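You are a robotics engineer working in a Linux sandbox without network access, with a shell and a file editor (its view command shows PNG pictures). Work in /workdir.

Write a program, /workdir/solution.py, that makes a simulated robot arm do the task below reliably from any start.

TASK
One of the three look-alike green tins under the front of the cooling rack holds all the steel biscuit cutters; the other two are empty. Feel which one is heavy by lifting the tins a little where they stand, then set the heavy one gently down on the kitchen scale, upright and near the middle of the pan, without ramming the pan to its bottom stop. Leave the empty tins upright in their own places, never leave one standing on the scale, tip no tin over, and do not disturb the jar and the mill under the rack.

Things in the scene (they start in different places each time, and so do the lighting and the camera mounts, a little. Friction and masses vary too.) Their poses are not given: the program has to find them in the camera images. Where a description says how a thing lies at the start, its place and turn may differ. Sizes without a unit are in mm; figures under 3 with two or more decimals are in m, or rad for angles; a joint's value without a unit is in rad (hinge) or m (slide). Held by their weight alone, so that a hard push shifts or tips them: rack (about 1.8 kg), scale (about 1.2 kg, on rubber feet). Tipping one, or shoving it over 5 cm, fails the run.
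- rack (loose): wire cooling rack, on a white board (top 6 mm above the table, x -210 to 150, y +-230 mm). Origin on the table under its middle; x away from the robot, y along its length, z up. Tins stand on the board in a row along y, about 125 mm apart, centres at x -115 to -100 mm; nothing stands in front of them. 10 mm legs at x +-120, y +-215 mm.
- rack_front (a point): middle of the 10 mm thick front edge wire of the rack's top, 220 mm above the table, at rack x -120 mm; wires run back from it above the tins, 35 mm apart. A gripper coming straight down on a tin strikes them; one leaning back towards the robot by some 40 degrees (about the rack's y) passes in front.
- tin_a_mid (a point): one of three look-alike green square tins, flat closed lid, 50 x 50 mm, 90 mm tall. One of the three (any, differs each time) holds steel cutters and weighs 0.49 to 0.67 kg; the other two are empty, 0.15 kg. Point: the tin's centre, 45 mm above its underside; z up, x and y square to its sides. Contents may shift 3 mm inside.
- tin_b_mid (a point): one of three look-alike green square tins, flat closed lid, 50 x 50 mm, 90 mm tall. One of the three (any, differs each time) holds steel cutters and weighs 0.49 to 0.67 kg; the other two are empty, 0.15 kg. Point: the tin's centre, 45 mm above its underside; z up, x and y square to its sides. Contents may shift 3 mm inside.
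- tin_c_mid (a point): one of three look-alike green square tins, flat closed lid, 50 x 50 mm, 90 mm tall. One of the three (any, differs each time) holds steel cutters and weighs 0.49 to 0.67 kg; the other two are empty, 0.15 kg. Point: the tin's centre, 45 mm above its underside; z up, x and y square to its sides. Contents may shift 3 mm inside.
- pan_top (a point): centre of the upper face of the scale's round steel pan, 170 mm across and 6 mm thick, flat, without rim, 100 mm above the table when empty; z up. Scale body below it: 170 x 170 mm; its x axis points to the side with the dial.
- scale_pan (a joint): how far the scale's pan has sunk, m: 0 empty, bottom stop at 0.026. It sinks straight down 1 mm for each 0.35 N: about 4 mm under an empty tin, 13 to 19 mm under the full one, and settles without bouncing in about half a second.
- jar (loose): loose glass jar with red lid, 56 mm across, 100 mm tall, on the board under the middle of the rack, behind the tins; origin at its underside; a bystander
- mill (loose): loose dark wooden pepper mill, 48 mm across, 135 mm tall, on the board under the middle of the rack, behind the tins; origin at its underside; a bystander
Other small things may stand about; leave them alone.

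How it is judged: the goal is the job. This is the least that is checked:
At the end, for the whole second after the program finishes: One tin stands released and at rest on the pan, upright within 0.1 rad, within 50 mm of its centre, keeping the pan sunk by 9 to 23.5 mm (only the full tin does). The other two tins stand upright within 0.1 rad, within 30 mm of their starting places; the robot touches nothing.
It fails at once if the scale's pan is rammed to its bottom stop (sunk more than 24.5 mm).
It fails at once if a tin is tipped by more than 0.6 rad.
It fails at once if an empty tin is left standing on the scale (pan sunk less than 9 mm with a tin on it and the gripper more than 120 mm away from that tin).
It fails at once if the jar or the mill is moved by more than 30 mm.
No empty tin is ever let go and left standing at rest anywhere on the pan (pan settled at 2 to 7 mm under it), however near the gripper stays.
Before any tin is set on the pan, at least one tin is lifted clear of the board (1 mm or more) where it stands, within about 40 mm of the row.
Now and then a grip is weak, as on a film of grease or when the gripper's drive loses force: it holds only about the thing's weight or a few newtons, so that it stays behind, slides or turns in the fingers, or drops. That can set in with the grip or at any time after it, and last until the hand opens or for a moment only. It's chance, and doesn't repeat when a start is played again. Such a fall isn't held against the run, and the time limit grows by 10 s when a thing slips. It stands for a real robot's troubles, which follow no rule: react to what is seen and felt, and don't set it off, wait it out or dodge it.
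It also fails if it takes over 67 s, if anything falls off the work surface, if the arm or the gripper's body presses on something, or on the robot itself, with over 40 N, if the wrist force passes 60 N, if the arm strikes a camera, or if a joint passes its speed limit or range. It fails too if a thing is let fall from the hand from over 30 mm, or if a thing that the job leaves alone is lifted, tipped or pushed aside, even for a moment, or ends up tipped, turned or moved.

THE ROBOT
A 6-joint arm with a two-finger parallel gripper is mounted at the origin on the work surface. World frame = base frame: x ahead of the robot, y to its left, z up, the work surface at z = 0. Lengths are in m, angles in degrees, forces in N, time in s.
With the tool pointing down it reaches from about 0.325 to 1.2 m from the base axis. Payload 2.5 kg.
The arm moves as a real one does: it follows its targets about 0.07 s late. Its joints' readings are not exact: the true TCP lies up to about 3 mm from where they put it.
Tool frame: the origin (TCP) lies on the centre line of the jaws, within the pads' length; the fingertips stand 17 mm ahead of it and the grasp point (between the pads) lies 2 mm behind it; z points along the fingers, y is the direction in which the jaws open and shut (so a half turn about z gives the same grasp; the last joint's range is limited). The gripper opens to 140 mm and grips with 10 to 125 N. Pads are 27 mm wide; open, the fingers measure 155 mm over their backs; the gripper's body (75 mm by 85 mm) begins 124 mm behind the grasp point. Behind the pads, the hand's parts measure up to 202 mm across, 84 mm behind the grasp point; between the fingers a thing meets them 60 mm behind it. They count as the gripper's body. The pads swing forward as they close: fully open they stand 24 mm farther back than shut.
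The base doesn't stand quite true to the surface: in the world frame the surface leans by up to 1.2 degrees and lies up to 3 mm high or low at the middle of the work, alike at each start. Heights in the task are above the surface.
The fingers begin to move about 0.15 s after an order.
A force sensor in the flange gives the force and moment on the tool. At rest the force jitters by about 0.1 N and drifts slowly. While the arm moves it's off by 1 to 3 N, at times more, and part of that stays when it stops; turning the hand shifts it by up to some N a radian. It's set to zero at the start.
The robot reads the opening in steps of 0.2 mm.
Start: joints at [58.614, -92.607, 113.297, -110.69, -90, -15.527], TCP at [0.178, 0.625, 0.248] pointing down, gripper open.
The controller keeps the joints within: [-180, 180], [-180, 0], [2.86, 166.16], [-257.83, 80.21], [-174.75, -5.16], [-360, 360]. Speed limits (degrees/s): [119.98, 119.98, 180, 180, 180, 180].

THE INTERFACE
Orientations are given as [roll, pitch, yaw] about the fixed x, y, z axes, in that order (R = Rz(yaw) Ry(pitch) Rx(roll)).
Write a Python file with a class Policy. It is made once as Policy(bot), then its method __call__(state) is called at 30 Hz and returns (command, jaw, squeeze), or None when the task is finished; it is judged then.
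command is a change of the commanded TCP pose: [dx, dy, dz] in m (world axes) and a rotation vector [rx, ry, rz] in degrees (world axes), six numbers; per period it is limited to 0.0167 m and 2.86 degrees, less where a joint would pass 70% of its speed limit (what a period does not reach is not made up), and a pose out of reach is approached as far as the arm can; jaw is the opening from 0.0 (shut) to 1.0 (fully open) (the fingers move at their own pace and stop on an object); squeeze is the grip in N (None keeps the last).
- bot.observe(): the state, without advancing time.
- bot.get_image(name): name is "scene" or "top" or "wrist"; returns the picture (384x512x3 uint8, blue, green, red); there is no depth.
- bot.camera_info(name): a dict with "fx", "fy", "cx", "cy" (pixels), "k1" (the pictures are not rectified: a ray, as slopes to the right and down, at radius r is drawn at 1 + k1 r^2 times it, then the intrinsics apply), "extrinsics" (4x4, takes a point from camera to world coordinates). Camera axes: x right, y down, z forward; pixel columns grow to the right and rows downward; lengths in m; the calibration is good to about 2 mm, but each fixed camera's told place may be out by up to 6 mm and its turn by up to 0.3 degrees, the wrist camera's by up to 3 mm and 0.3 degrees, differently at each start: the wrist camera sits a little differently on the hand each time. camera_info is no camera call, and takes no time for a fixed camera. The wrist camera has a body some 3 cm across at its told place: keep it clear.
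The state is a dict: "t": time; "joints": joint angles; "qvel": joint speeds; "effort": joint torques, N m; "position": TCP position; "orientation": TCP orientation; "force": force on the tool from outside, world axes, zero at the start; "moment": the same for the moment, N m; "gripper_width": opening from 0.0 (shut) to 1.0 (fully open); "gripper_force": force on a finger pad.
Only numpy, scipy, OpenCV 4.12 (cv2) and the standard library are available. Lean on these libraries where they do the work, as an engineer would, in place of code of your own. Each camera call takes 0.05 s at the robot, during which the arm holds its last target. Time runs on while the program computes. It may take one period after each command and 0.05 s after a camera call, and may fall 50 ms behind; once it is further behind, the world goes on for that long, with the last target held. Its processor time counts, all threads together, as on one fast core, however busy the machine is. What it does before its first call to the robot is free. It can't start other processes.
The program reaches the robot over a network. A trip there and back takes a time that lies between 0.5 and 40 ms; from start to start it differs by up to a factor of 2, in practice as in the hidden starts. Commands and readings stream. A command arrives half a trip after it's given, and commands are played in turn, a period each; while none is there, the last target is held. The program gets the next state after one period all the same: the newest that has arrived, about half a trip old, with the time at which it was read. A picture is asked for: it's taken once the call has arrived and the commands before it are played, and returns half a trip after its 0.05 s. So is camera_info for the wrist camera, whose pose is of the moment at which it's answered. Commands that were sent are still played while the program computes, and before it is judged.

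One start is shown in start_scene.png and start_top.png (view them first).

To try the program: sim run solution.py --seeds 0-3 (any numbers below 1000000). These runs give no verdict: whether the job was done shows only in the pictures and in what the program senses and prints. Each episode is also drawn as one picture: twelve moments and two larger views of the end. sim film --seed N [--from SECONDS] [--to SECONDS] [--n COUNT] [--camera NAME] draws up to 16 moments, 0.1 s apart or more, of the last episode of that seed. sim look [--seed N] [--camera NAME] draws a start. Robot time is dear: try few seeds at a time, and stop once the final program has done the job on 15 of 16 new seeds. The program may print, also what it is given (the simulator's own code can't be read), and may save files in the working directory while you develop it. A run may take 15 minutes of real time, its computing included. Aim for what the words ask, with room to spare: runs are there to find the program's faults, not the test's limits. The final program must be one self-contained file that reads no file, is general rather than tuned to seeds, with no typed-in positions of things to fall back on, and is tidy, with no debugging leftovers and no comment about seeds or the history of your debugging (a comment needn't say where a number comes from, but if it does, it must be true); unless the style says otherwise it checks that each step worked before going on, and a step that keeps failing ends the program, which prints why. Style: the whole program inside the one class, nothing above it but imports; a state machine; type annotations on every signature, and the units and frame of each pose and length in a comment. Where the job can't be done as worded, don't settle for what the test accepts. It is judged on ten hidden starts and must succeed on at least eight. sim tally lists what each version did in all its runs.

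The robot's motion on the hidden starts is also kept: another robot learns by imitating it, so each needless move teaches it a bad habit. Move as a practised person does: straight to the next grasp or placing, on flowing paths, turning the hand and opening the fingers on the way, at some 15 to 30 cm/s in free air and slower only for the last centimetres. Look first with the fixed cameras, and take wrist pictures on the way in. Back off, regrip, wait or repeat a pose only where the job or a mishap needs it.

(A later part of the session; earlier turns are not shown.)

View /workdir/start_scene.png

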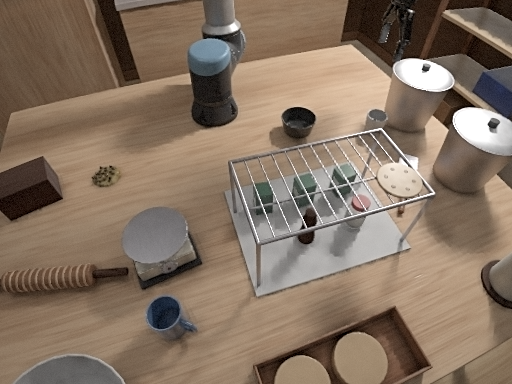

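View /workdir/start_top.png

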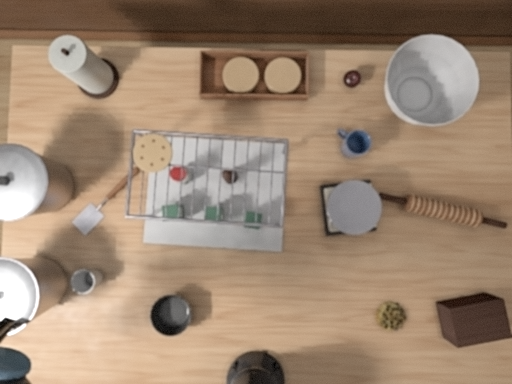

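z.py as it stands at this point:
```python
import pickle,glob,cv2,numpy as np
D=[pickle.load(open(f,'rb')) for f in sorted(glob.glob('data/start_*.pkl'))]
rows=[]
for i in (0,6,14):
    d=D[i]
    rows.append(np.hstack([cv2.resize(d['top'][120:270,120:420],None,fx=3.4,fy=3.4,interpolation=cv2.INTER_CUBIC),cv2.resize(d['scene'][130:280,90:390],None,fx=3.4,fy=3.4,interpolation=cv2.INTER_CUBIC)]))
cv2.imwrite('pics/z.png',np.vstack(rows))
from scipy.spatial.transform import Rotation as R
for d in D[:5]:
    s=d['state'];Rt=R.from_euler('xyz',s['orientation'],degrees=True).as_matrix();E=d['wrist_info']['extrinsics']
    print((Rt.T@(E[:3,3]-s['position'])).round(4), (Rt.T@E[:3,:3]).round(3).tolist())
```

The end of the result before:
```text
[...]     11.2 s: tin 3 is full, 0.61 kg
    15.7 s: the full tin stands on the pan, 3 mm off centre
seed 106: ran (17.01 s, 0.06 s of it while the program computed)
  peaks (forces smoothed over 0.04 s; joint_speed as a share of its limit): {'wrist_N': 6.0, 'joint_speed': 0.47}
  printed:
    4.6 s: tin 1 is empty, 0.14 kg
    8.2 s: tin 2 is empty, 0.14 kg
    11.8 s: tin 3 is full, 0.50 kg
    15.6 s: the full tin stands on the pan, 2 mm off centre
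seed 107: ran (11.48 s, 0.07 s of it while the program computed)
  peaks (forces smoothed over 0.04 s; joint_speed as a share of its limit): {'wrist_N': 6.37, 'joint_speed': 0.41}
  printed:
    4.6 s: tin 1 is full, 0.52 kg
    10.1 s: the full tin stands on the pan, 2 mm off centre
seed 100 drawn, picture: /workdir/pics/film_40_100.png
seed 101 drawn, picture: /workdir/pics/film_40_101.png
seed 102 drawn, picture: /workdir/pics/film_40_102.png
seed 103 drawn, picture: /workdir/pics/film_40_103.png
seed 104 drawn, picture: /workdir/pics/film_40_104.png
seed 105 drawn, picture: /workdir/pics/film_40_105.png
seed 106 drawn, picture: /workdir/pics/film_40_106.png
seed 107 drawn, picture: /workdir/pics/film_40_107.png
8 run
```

```bash
cd /workdir; sim film --seed 101 --from 3.6 --to 6.6 --n 12 --camera wrist; sim run solution.py --seeds 108-115; sim tally
```

```text
picture: /workdir/pics/part_1_101.png
seed 108: ran (17.65 s, 0.07 s of it while the program computed)
  peaks (forces smoothed over 0.04 s; joint_speed as a share of its limit): {'wrist_N': 6.22, 'joint_speed': 0.56}
  printed:
    4.7 s: tin 1 is empty, 0.16 kg
    8.3 s: tin 2 is empty, 0.16 kg
    11.9 s: tin 3 is full, 0.54 kg
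    16.2 s: the full tin stands on the pan, 2 mm off centre
seed 109: ran (16.85 s, 0.08 s of it while the program computed)
  peaks (forces smoothed over 0.04 s; joint_speed as a share of its limit): {'wrist_N': 7.01, 'joint_speed': 0.58}
  printed:
    4.3 s: tin 1 is empty, 0.16 kg
    7.7 s: tin 2 is empty, 0.16 kg
    11.3 s: tin 3 is full, 0.52 kg
    15.5 s: the full tin stands on the pan, 4 mm off centre
seed 110: ran (21.72 s, 0.07 s of it while the program computed)
  peaks (forces smoothed over 0.04 s; joint_speed as a share of its limit): {'wrist_N': 7.96, 'joint_speed': 0.53}
  printed:
    4.5 s: tin 1 slipped when lifted; going on with 'regrip'
    6.5 s: tin 1 is empty, 0.15 kg
    10.1 s: tin 2 is empty, 0.14 kg
    13.7 s: tin 3 slipped when lifted; going on with 'regrip'
    15.8 s: tin 3 is full, 0.66 kg
    20.3 s: the full tin stands on the pan, 1 mm off centre
seed 111: ran (14.32 s, 0.08 s of it while the program computed)
  peaks (forces smoothed over 0.04 s; joint_speed as a share of its limit): {'wrist_N': 6.53, 'joint_speed': 0.51}
  printed:
    4.5 s: tin 1 is empty, 0.15 kg
    8.1 s: tin 2 is full, 0.52 kg
    12.9 s: the full tin stands on the pan, 1 mm off centre
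seed 112: ran (14.4 s, 0.07 s of it while the program computed)
  peaks (forces smoothed over 0.04 s; joint_speed as a share of its limit): {'wrist_N': 6.9, 'joint_speed': 0.46}
  printed:
    4.6 s: tin 1 is empty, 0.15 kg
    8.2 s: tin 2 is full, 0.59 kg
    13.0 s: the full tin stands on the pan, 2 mm off centre
seed 113: ran (17.21 s, 0.07 s of it while the program computed)
  peaks (forces smoothed over 0.04 s; joint_speed as a share of its limit): {'wrist_N': 6.51, 'joint_speed': 0.58}
  printed:
    4.4 s: tin 1 is empty, 0.15 kg
    7.9 s: tin 2 is empty, 0.15 kg
    11.4 s: tin 3 is full, 0.54 kg
    15.8 s: the full tin stands on the pan, 3 mm off centre
seed 114: ran (11.47 s, 0.07 s of it while the program computed)
  peaks (forces smoothed over 0.04 s; joint_speed as a share of its limit): {'wrist_N': 7.17, 'joint_speed': 0.56}
  printed:
    4.6 s: tin 1 is full, 0.59 kg
    10.1 s: the full tin stands on the pan, 2 mm off centre
seed 115: ran (11.79 s, 0.06 s of it while the program computed)
  peaks (forces smoothed over 0.04 s; joint_speed as a share of its limit): {'wrist_N': 6.1, 'joint_speed': 0.49}
  printed:
    4.6 s: tin 1 is full, 0.50 kg
    10.4 s: the full tin stands on the pan, 0 mm off centre
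seed 108 drawn, picture: /workdir/pics/film_48_108.png
seed 109 drawn, picture: /workdir/pics/film_48_109.png
seed 110 drawn, picture: /workdir/pics/film_48_110.png
seed 111 drawn, picture: /workdir/pics/film_48_111.png
seed 112 drawn, picture: /workdir/pics/film_48_112.png
seed 113 drawn, picture: /workdir/pics/film_48_113.png
seed 114 drawn, picture: /workdir/pics/film_48_114.png
seed 115 drawn, picture: /workdir/pics/film_48_115.png
8 run
version 1, probe.py: 16 runs, on seeds 0-15; peak wrist force 0 N, highest fall 0 mm, largest shift of a thing to be left alone 0 mm
version 2, explore.py: 1 runs, on seeds 1; peak wrist force 9 N, highest fall 0 mm, largest shift of a thing to be left alone 8 mm
version 3, dev.py: 2 runs, on seeds 6-7; peak wrist force 7 N, highest fall 1 mm, largest shift of a thing to be left alone 454 mm
version 4, dev.py: 6 runs, on seeds 7-12; peak wrist force 8 N, highest fall 0 mm, largest shift of a thing to be left alone 567 mm
version 5, devf.py: 1 runs, on seeds 9; peak wrist force 7 N, highest fall 0 mm, largest shift of a thing to be left alone 534 mm
version 6, devf.py: 1 runs, on seeds 10; peak wrist force 6 N, highest fall 1 mm, largest shift of a thing to be left alone 566 mm
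version 7, devf.py: 1 runs, on seeds 9; peak wrist force 7 N, highest fall 7 mm, largest shift of a thing to be left alone 534 mm
version 8, devf.py: 1 runs, on seeds 10; peak wrist force 6 N, highest fall 82 mm, largest shift of a thing to be left alone 291 mm
version 9, devf.py: 1 runs, on seeds 10; peak wrist force 7 N, highest fall 0 mm, largest shift of a thing to be left alone 569 mm
version 10, devf.py: 1 runs, on seeds 9; peak wrist force 7 N, highest fall 9 mm, largest shift of a thing to be left alone 534 mm
version 11, devf.py: 1 runs, on seeds 7; peak wrist force 17 N, highest fall 1 mm, largest shift of a thing to be left alone 343 mm
version 12, solution.py as it stands: 16 runs, on seeds 100-115; peak wrist force 8 N, highest fall 2 mm, largest shift of a thing to be left alone 587 mm
```

View /workdir/pics/part_1_101.png

```bash
cd /workdir; sim film --seed 110 --from 3.7 --to 5.2 --n 8 --camera wrist;sim film --seed 110 --from 12.9 --to 14.4 --n 8 --camera wrist; python3 - <<'E'
import cv2,glob,numpy as np
F=sorted(glob.glob('pics/film_4[08]_1??.png'),key=lambda f:f[-7:])
I=[]
for f in F:
    im=cv2.imread(f)[675:]; x=np.hstack([im[130:400,130:420],im[80:350,690:1110]]); cv2.putText(x,f[-7:-4],(5,20),0,.7,(0,255,255),2); I.append(x)
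I+=[I[0]*0]*2
cv2.imwrite('pics/z.png',np.vstack([np.hstack(I[i:i+3]) for i in range(0,18,3)]))
E
```

View /workdir/pics/z.png

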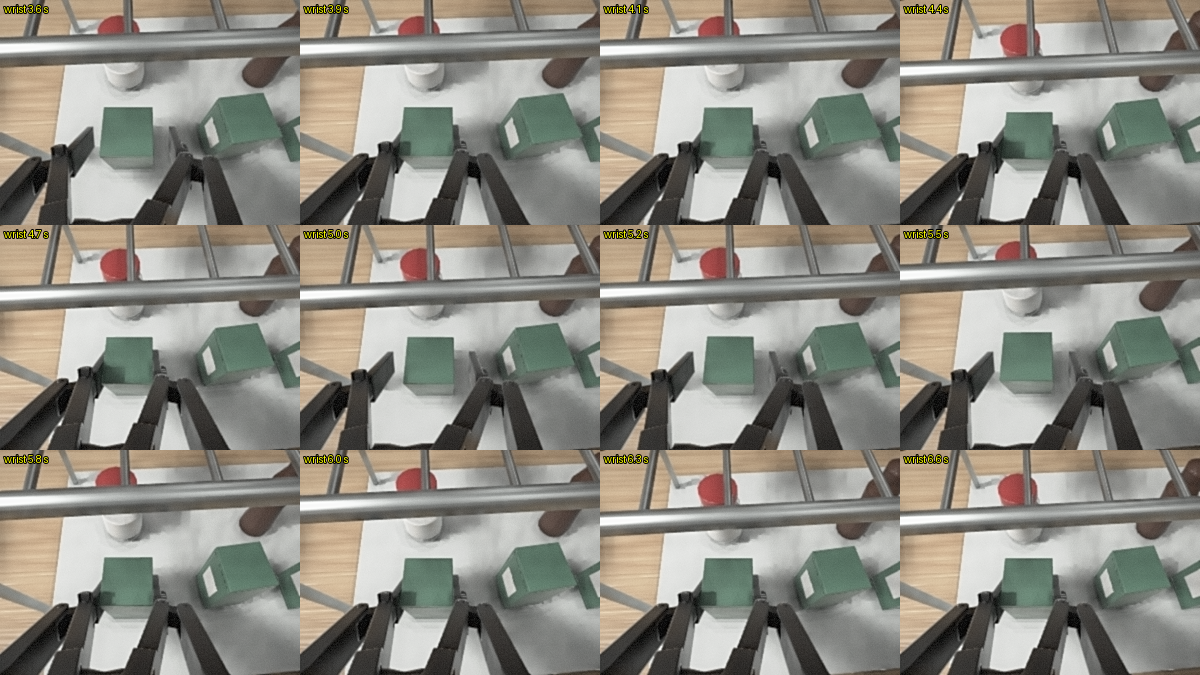

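```text
picture: /workdir/pics/part_2_110.png
picture: /workdir/pics/part_3_110.png
```

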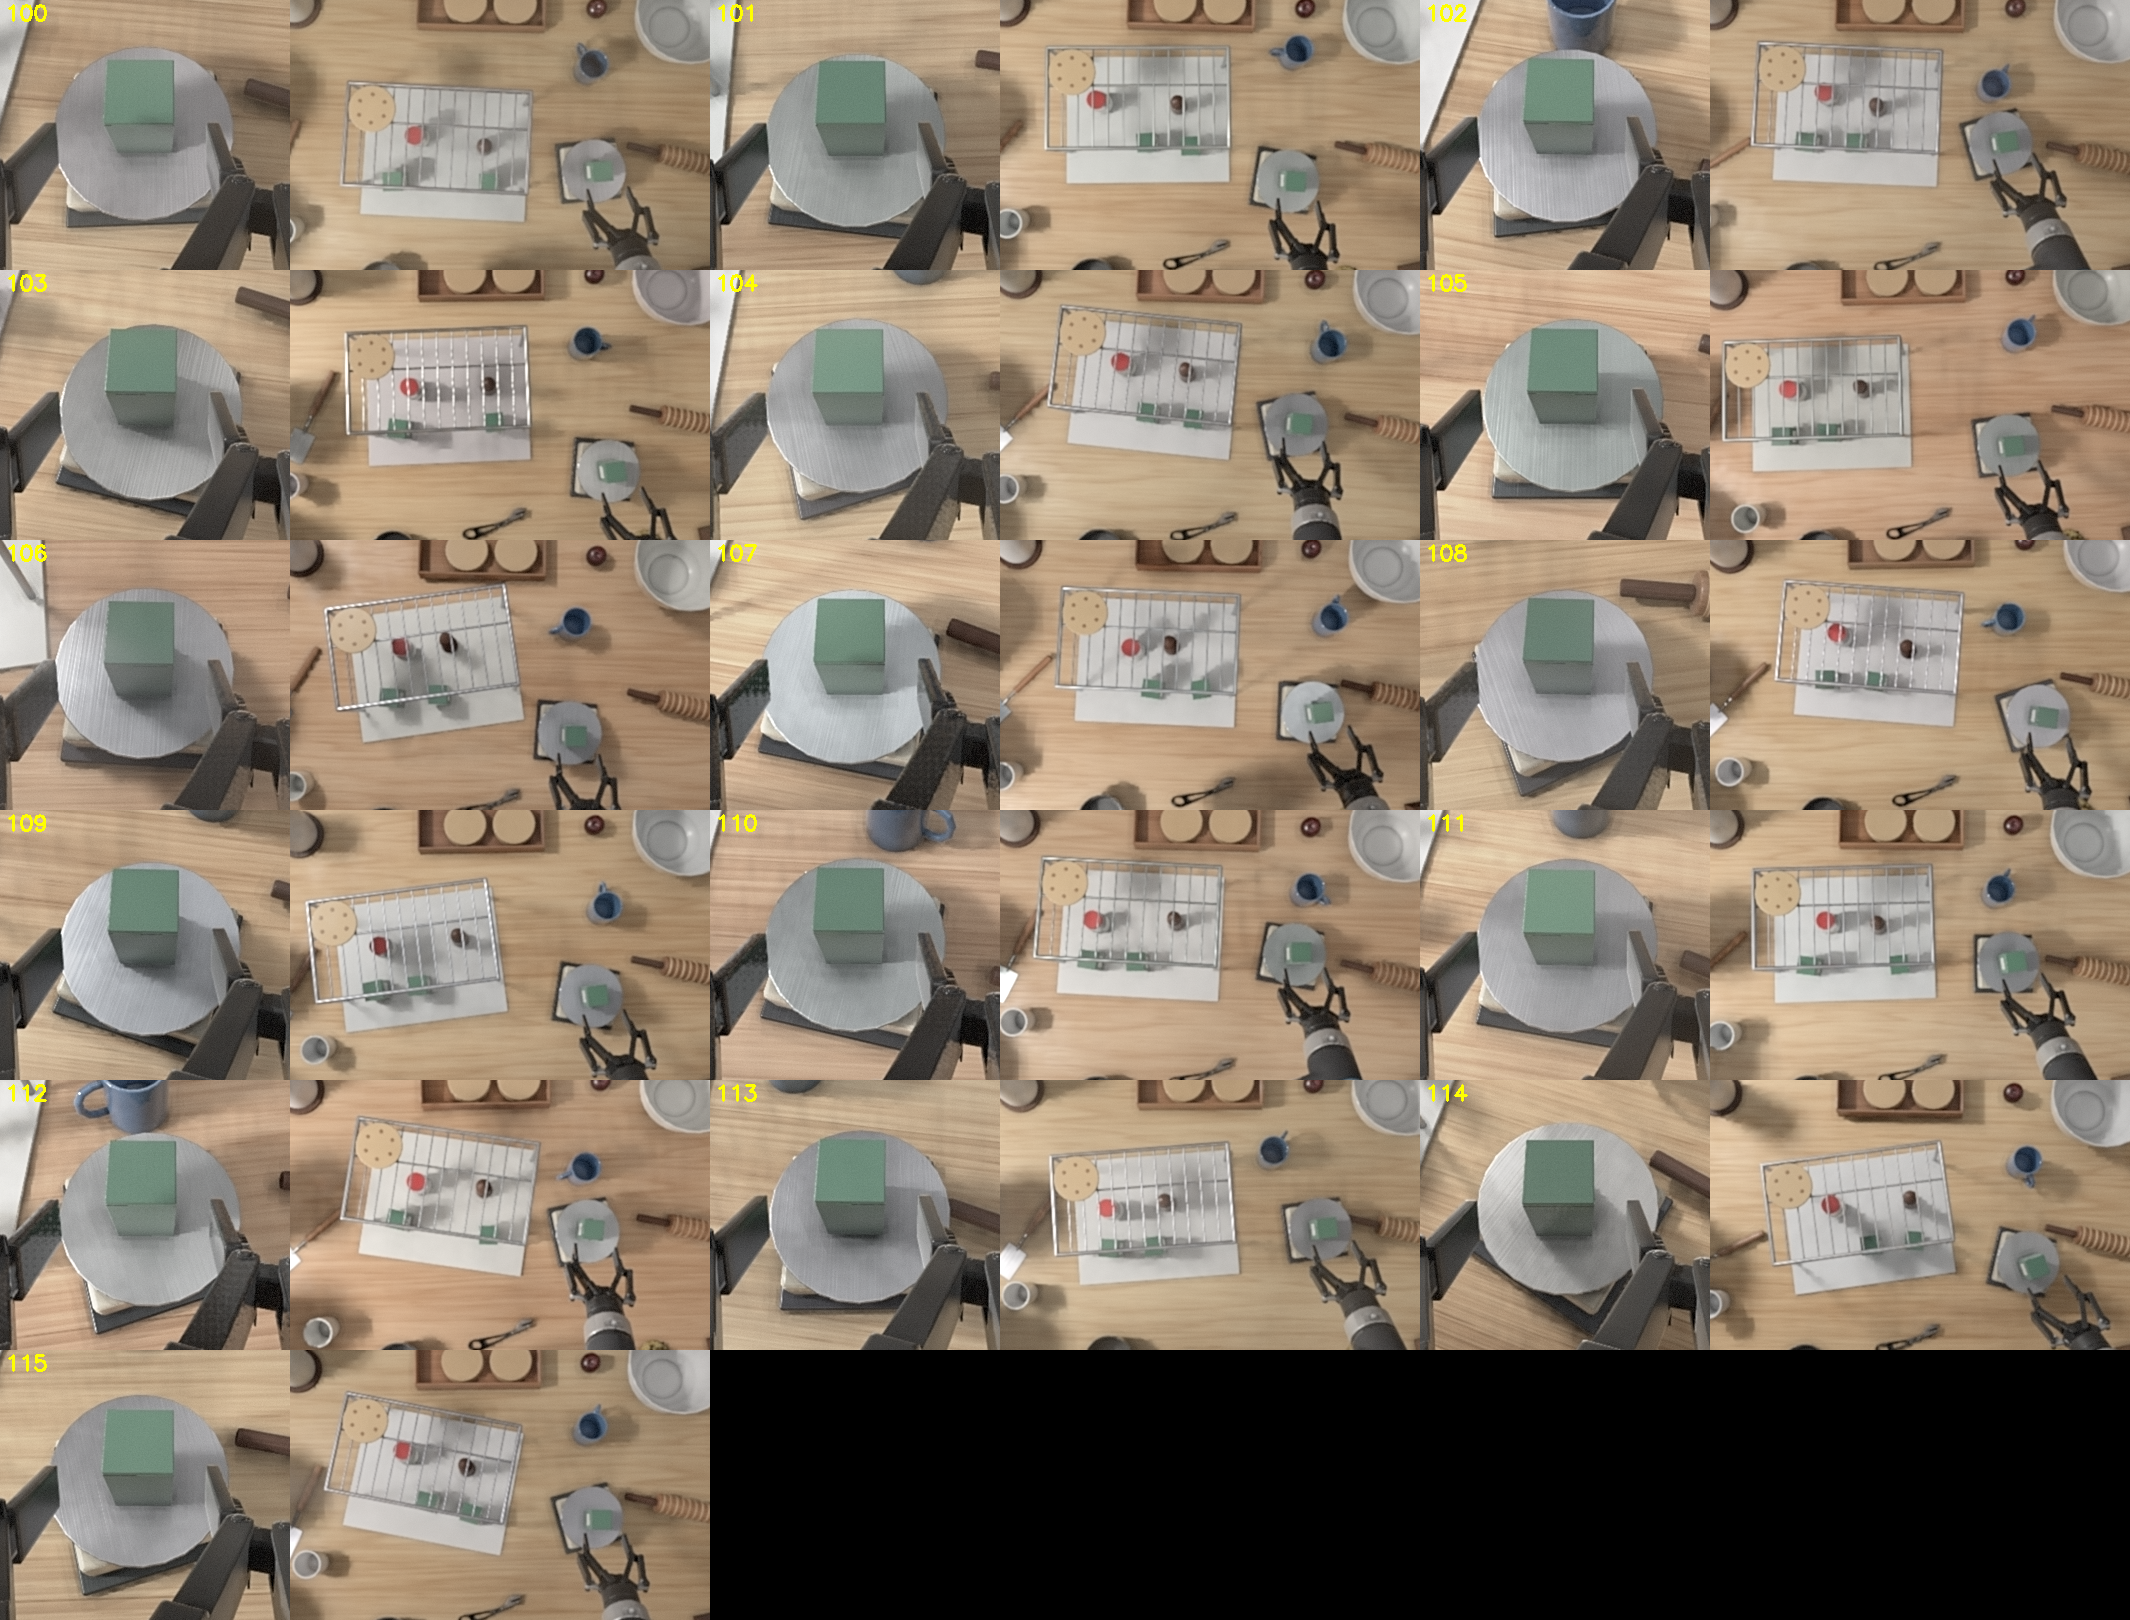

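```bash
cd /workdir; python3 - <<'E'
import cv2,numpy as np,subprocess
cv2.imwrite('pics/z2.png',np.vstack([cv2.imread(f'pics/part_{k}_110.png') for k in (2,3)]))
I=[]
for s in range(100,116):
    f=subprocess.run(f'sim film --seed {s} --n 2 --camera top',shell=True,capture_output=True,text=True).stdout.split()[-1]
    im=cv2.imread(f)
    if s==100: print(im.shape)
    w=im.shape[0]*4//3
    a,b=im[:,:w],im[:,w:2*w]
    I.append(cv2.resize(np.clip(cv2.absdiff(cv2.GaussianBlur(a,(0,0),.8),cv2.GaussianBlur(b,(0,0),.8)).astype(int)*4,0,255).astype(np.uint8),(480,360)))
cv2.imwrite('pics/z.png',np.vstack([np.hstack(I[i:i+4]) for i in range(0,16,4)]))
E
grep -n "dbg\|seed\|open(" solution.py; wc -l solution.py
```

View /workdir/pics/z.png

View /workdir/pics/z2.png

```text
(450, 1200, 3)
661 solution.py
```

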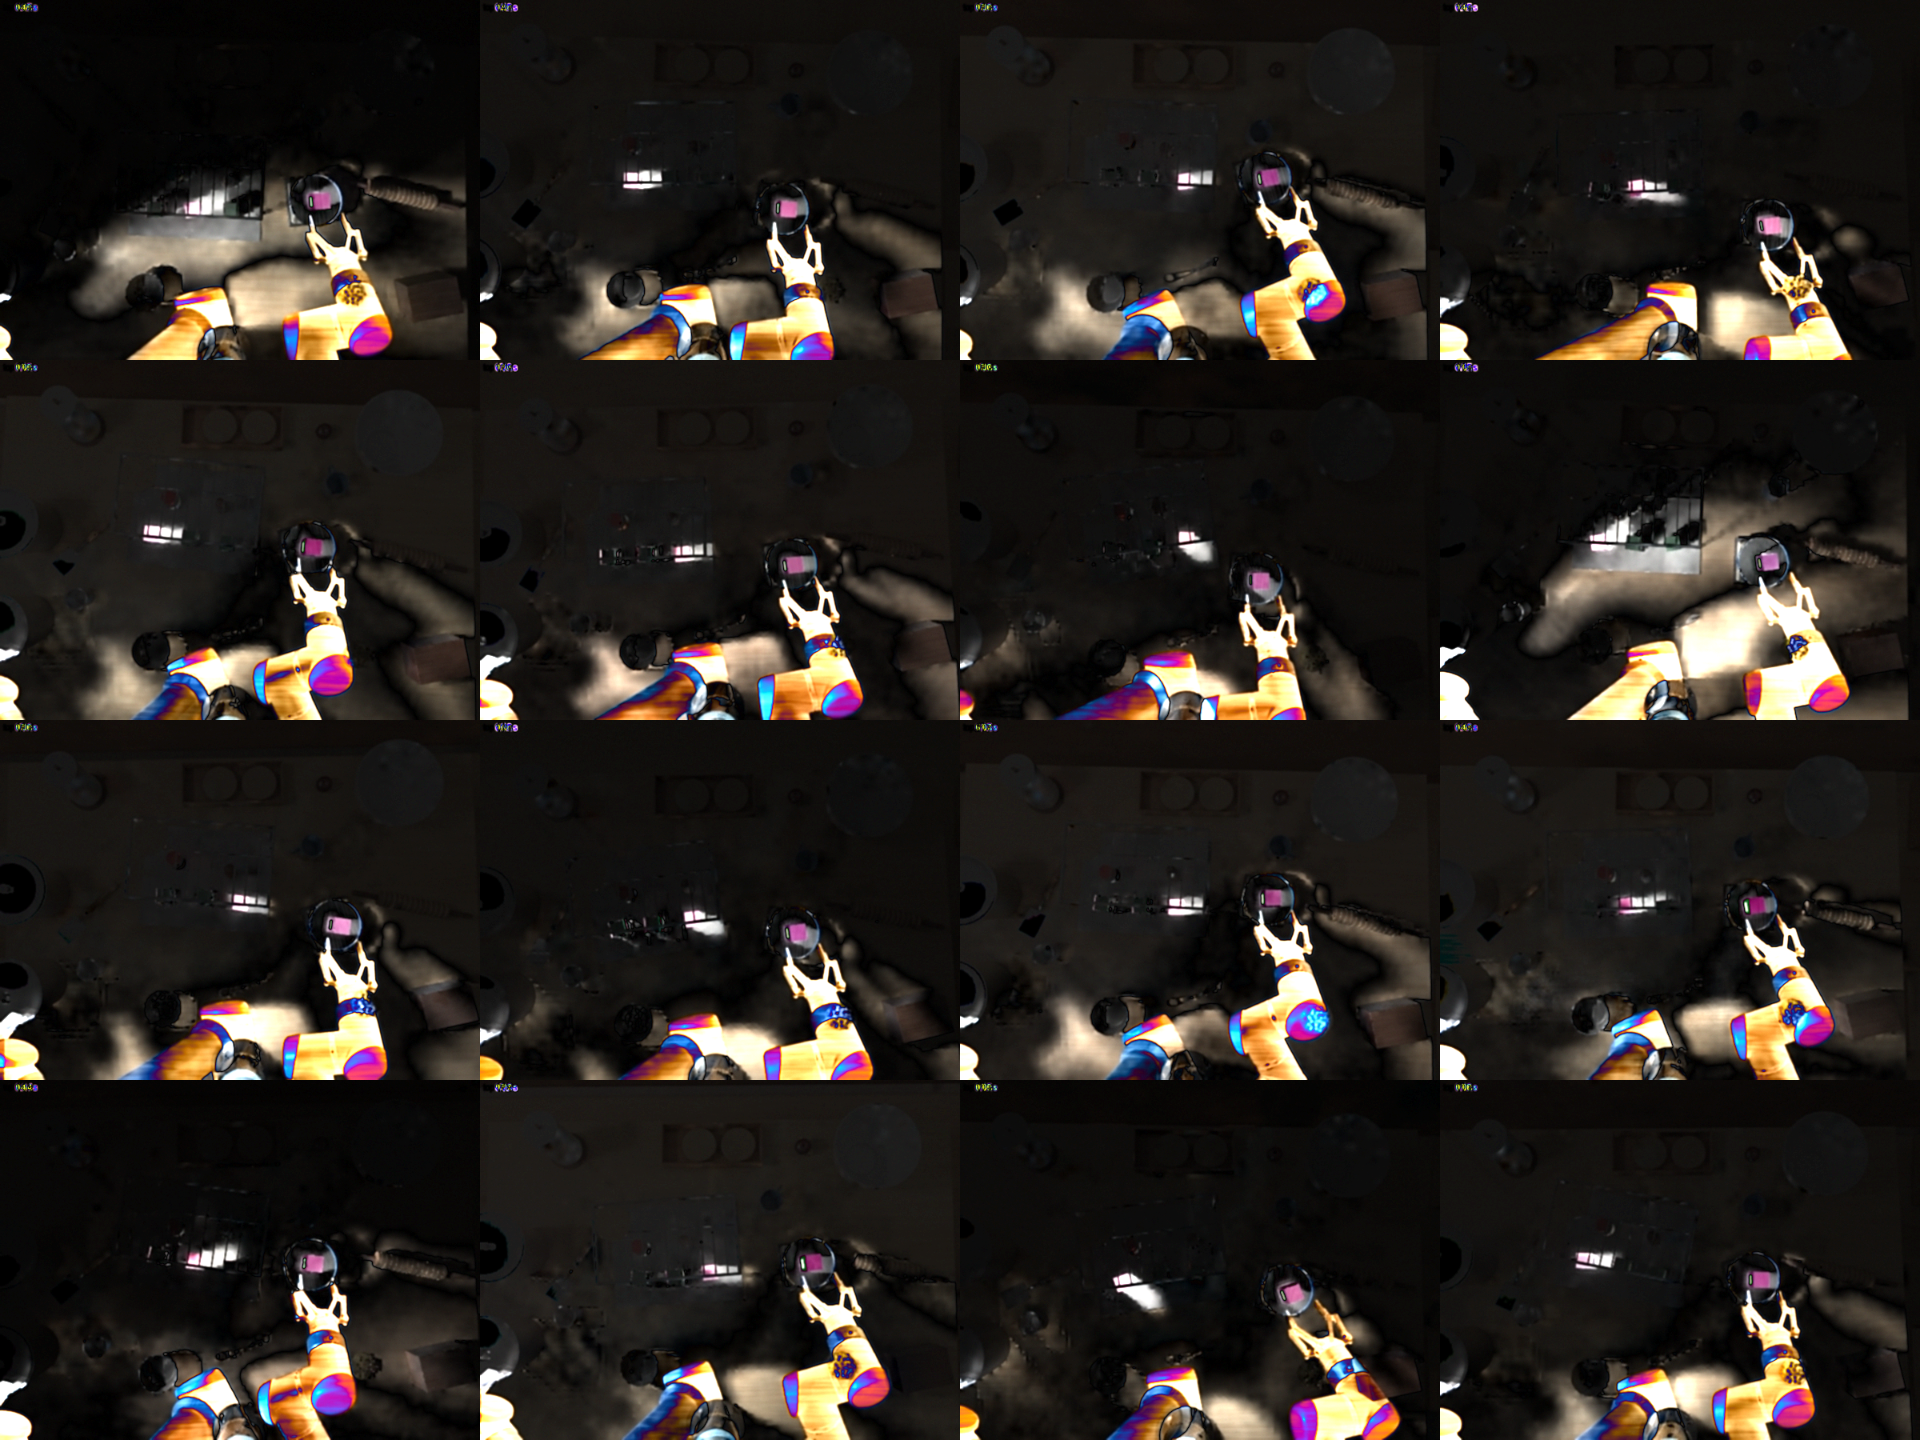

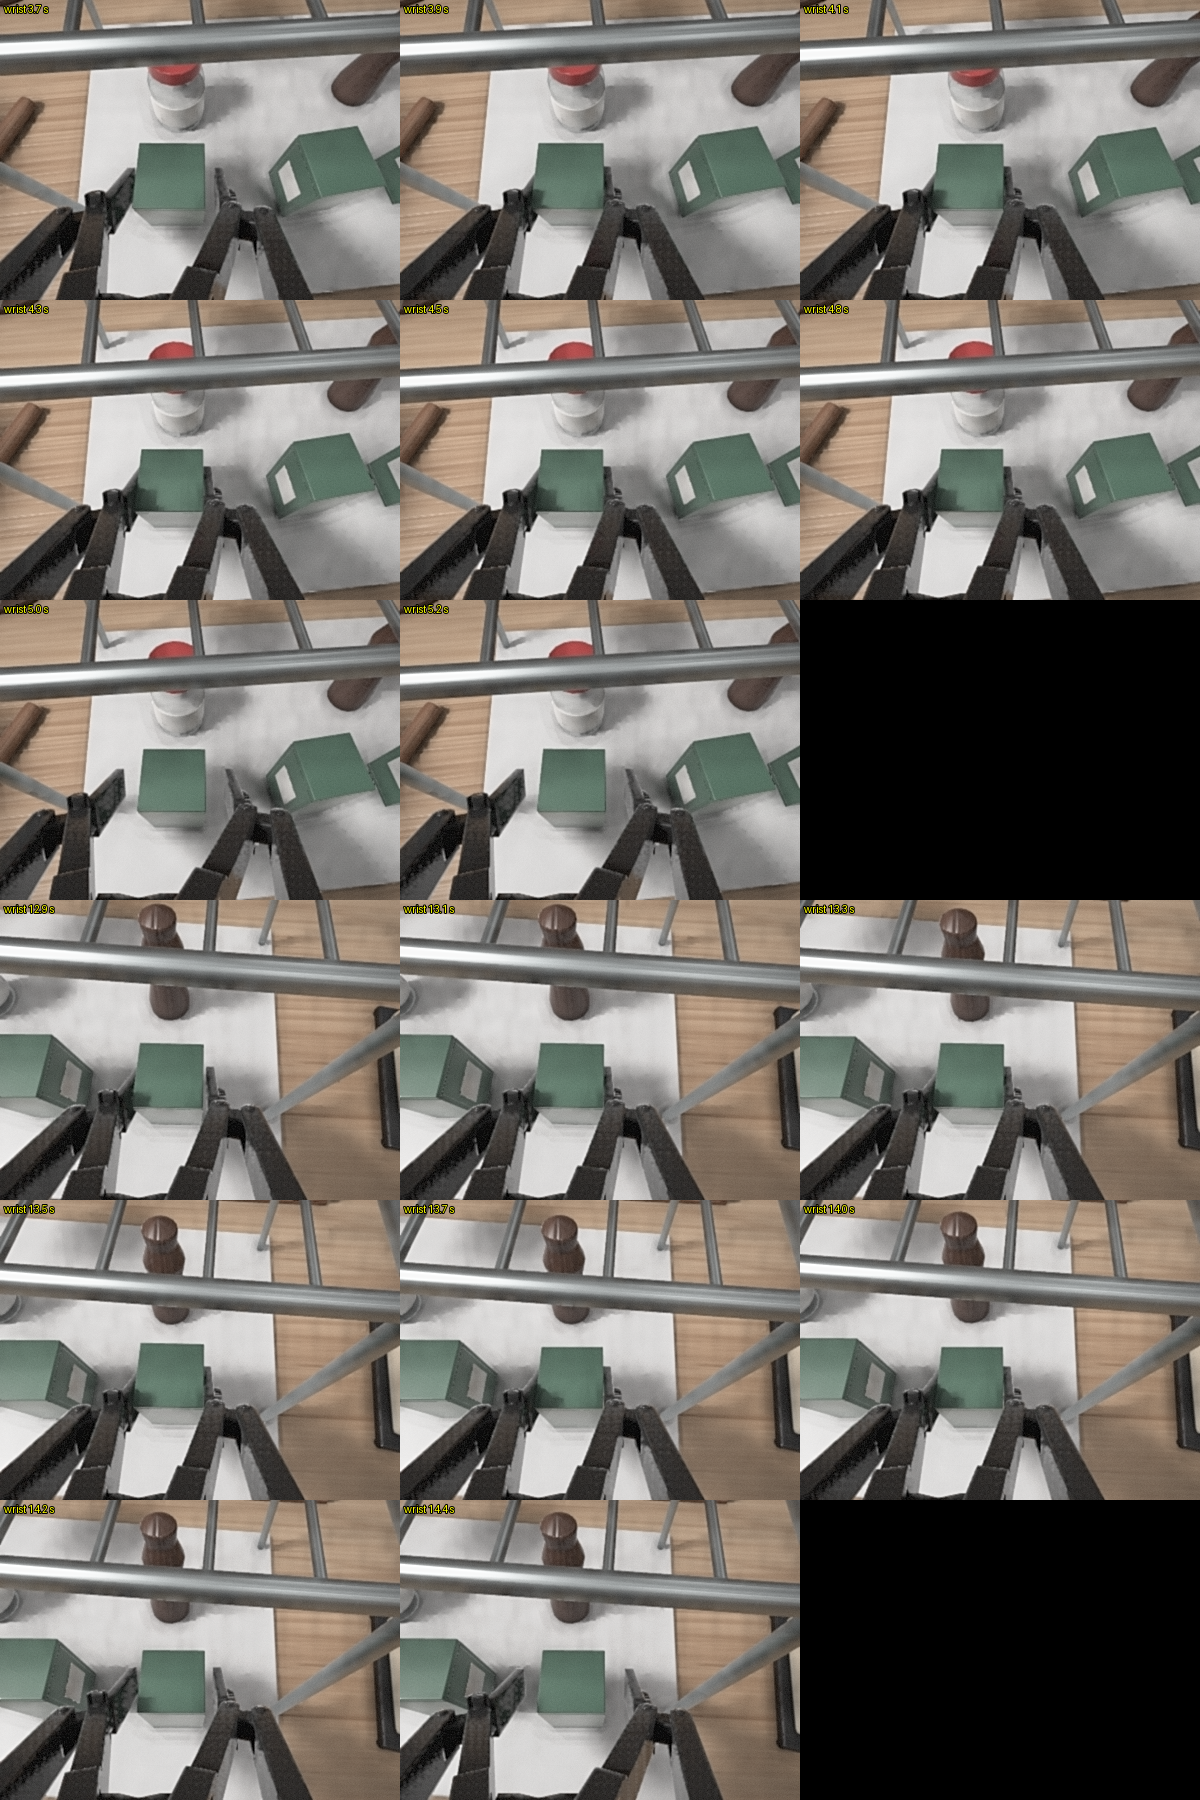

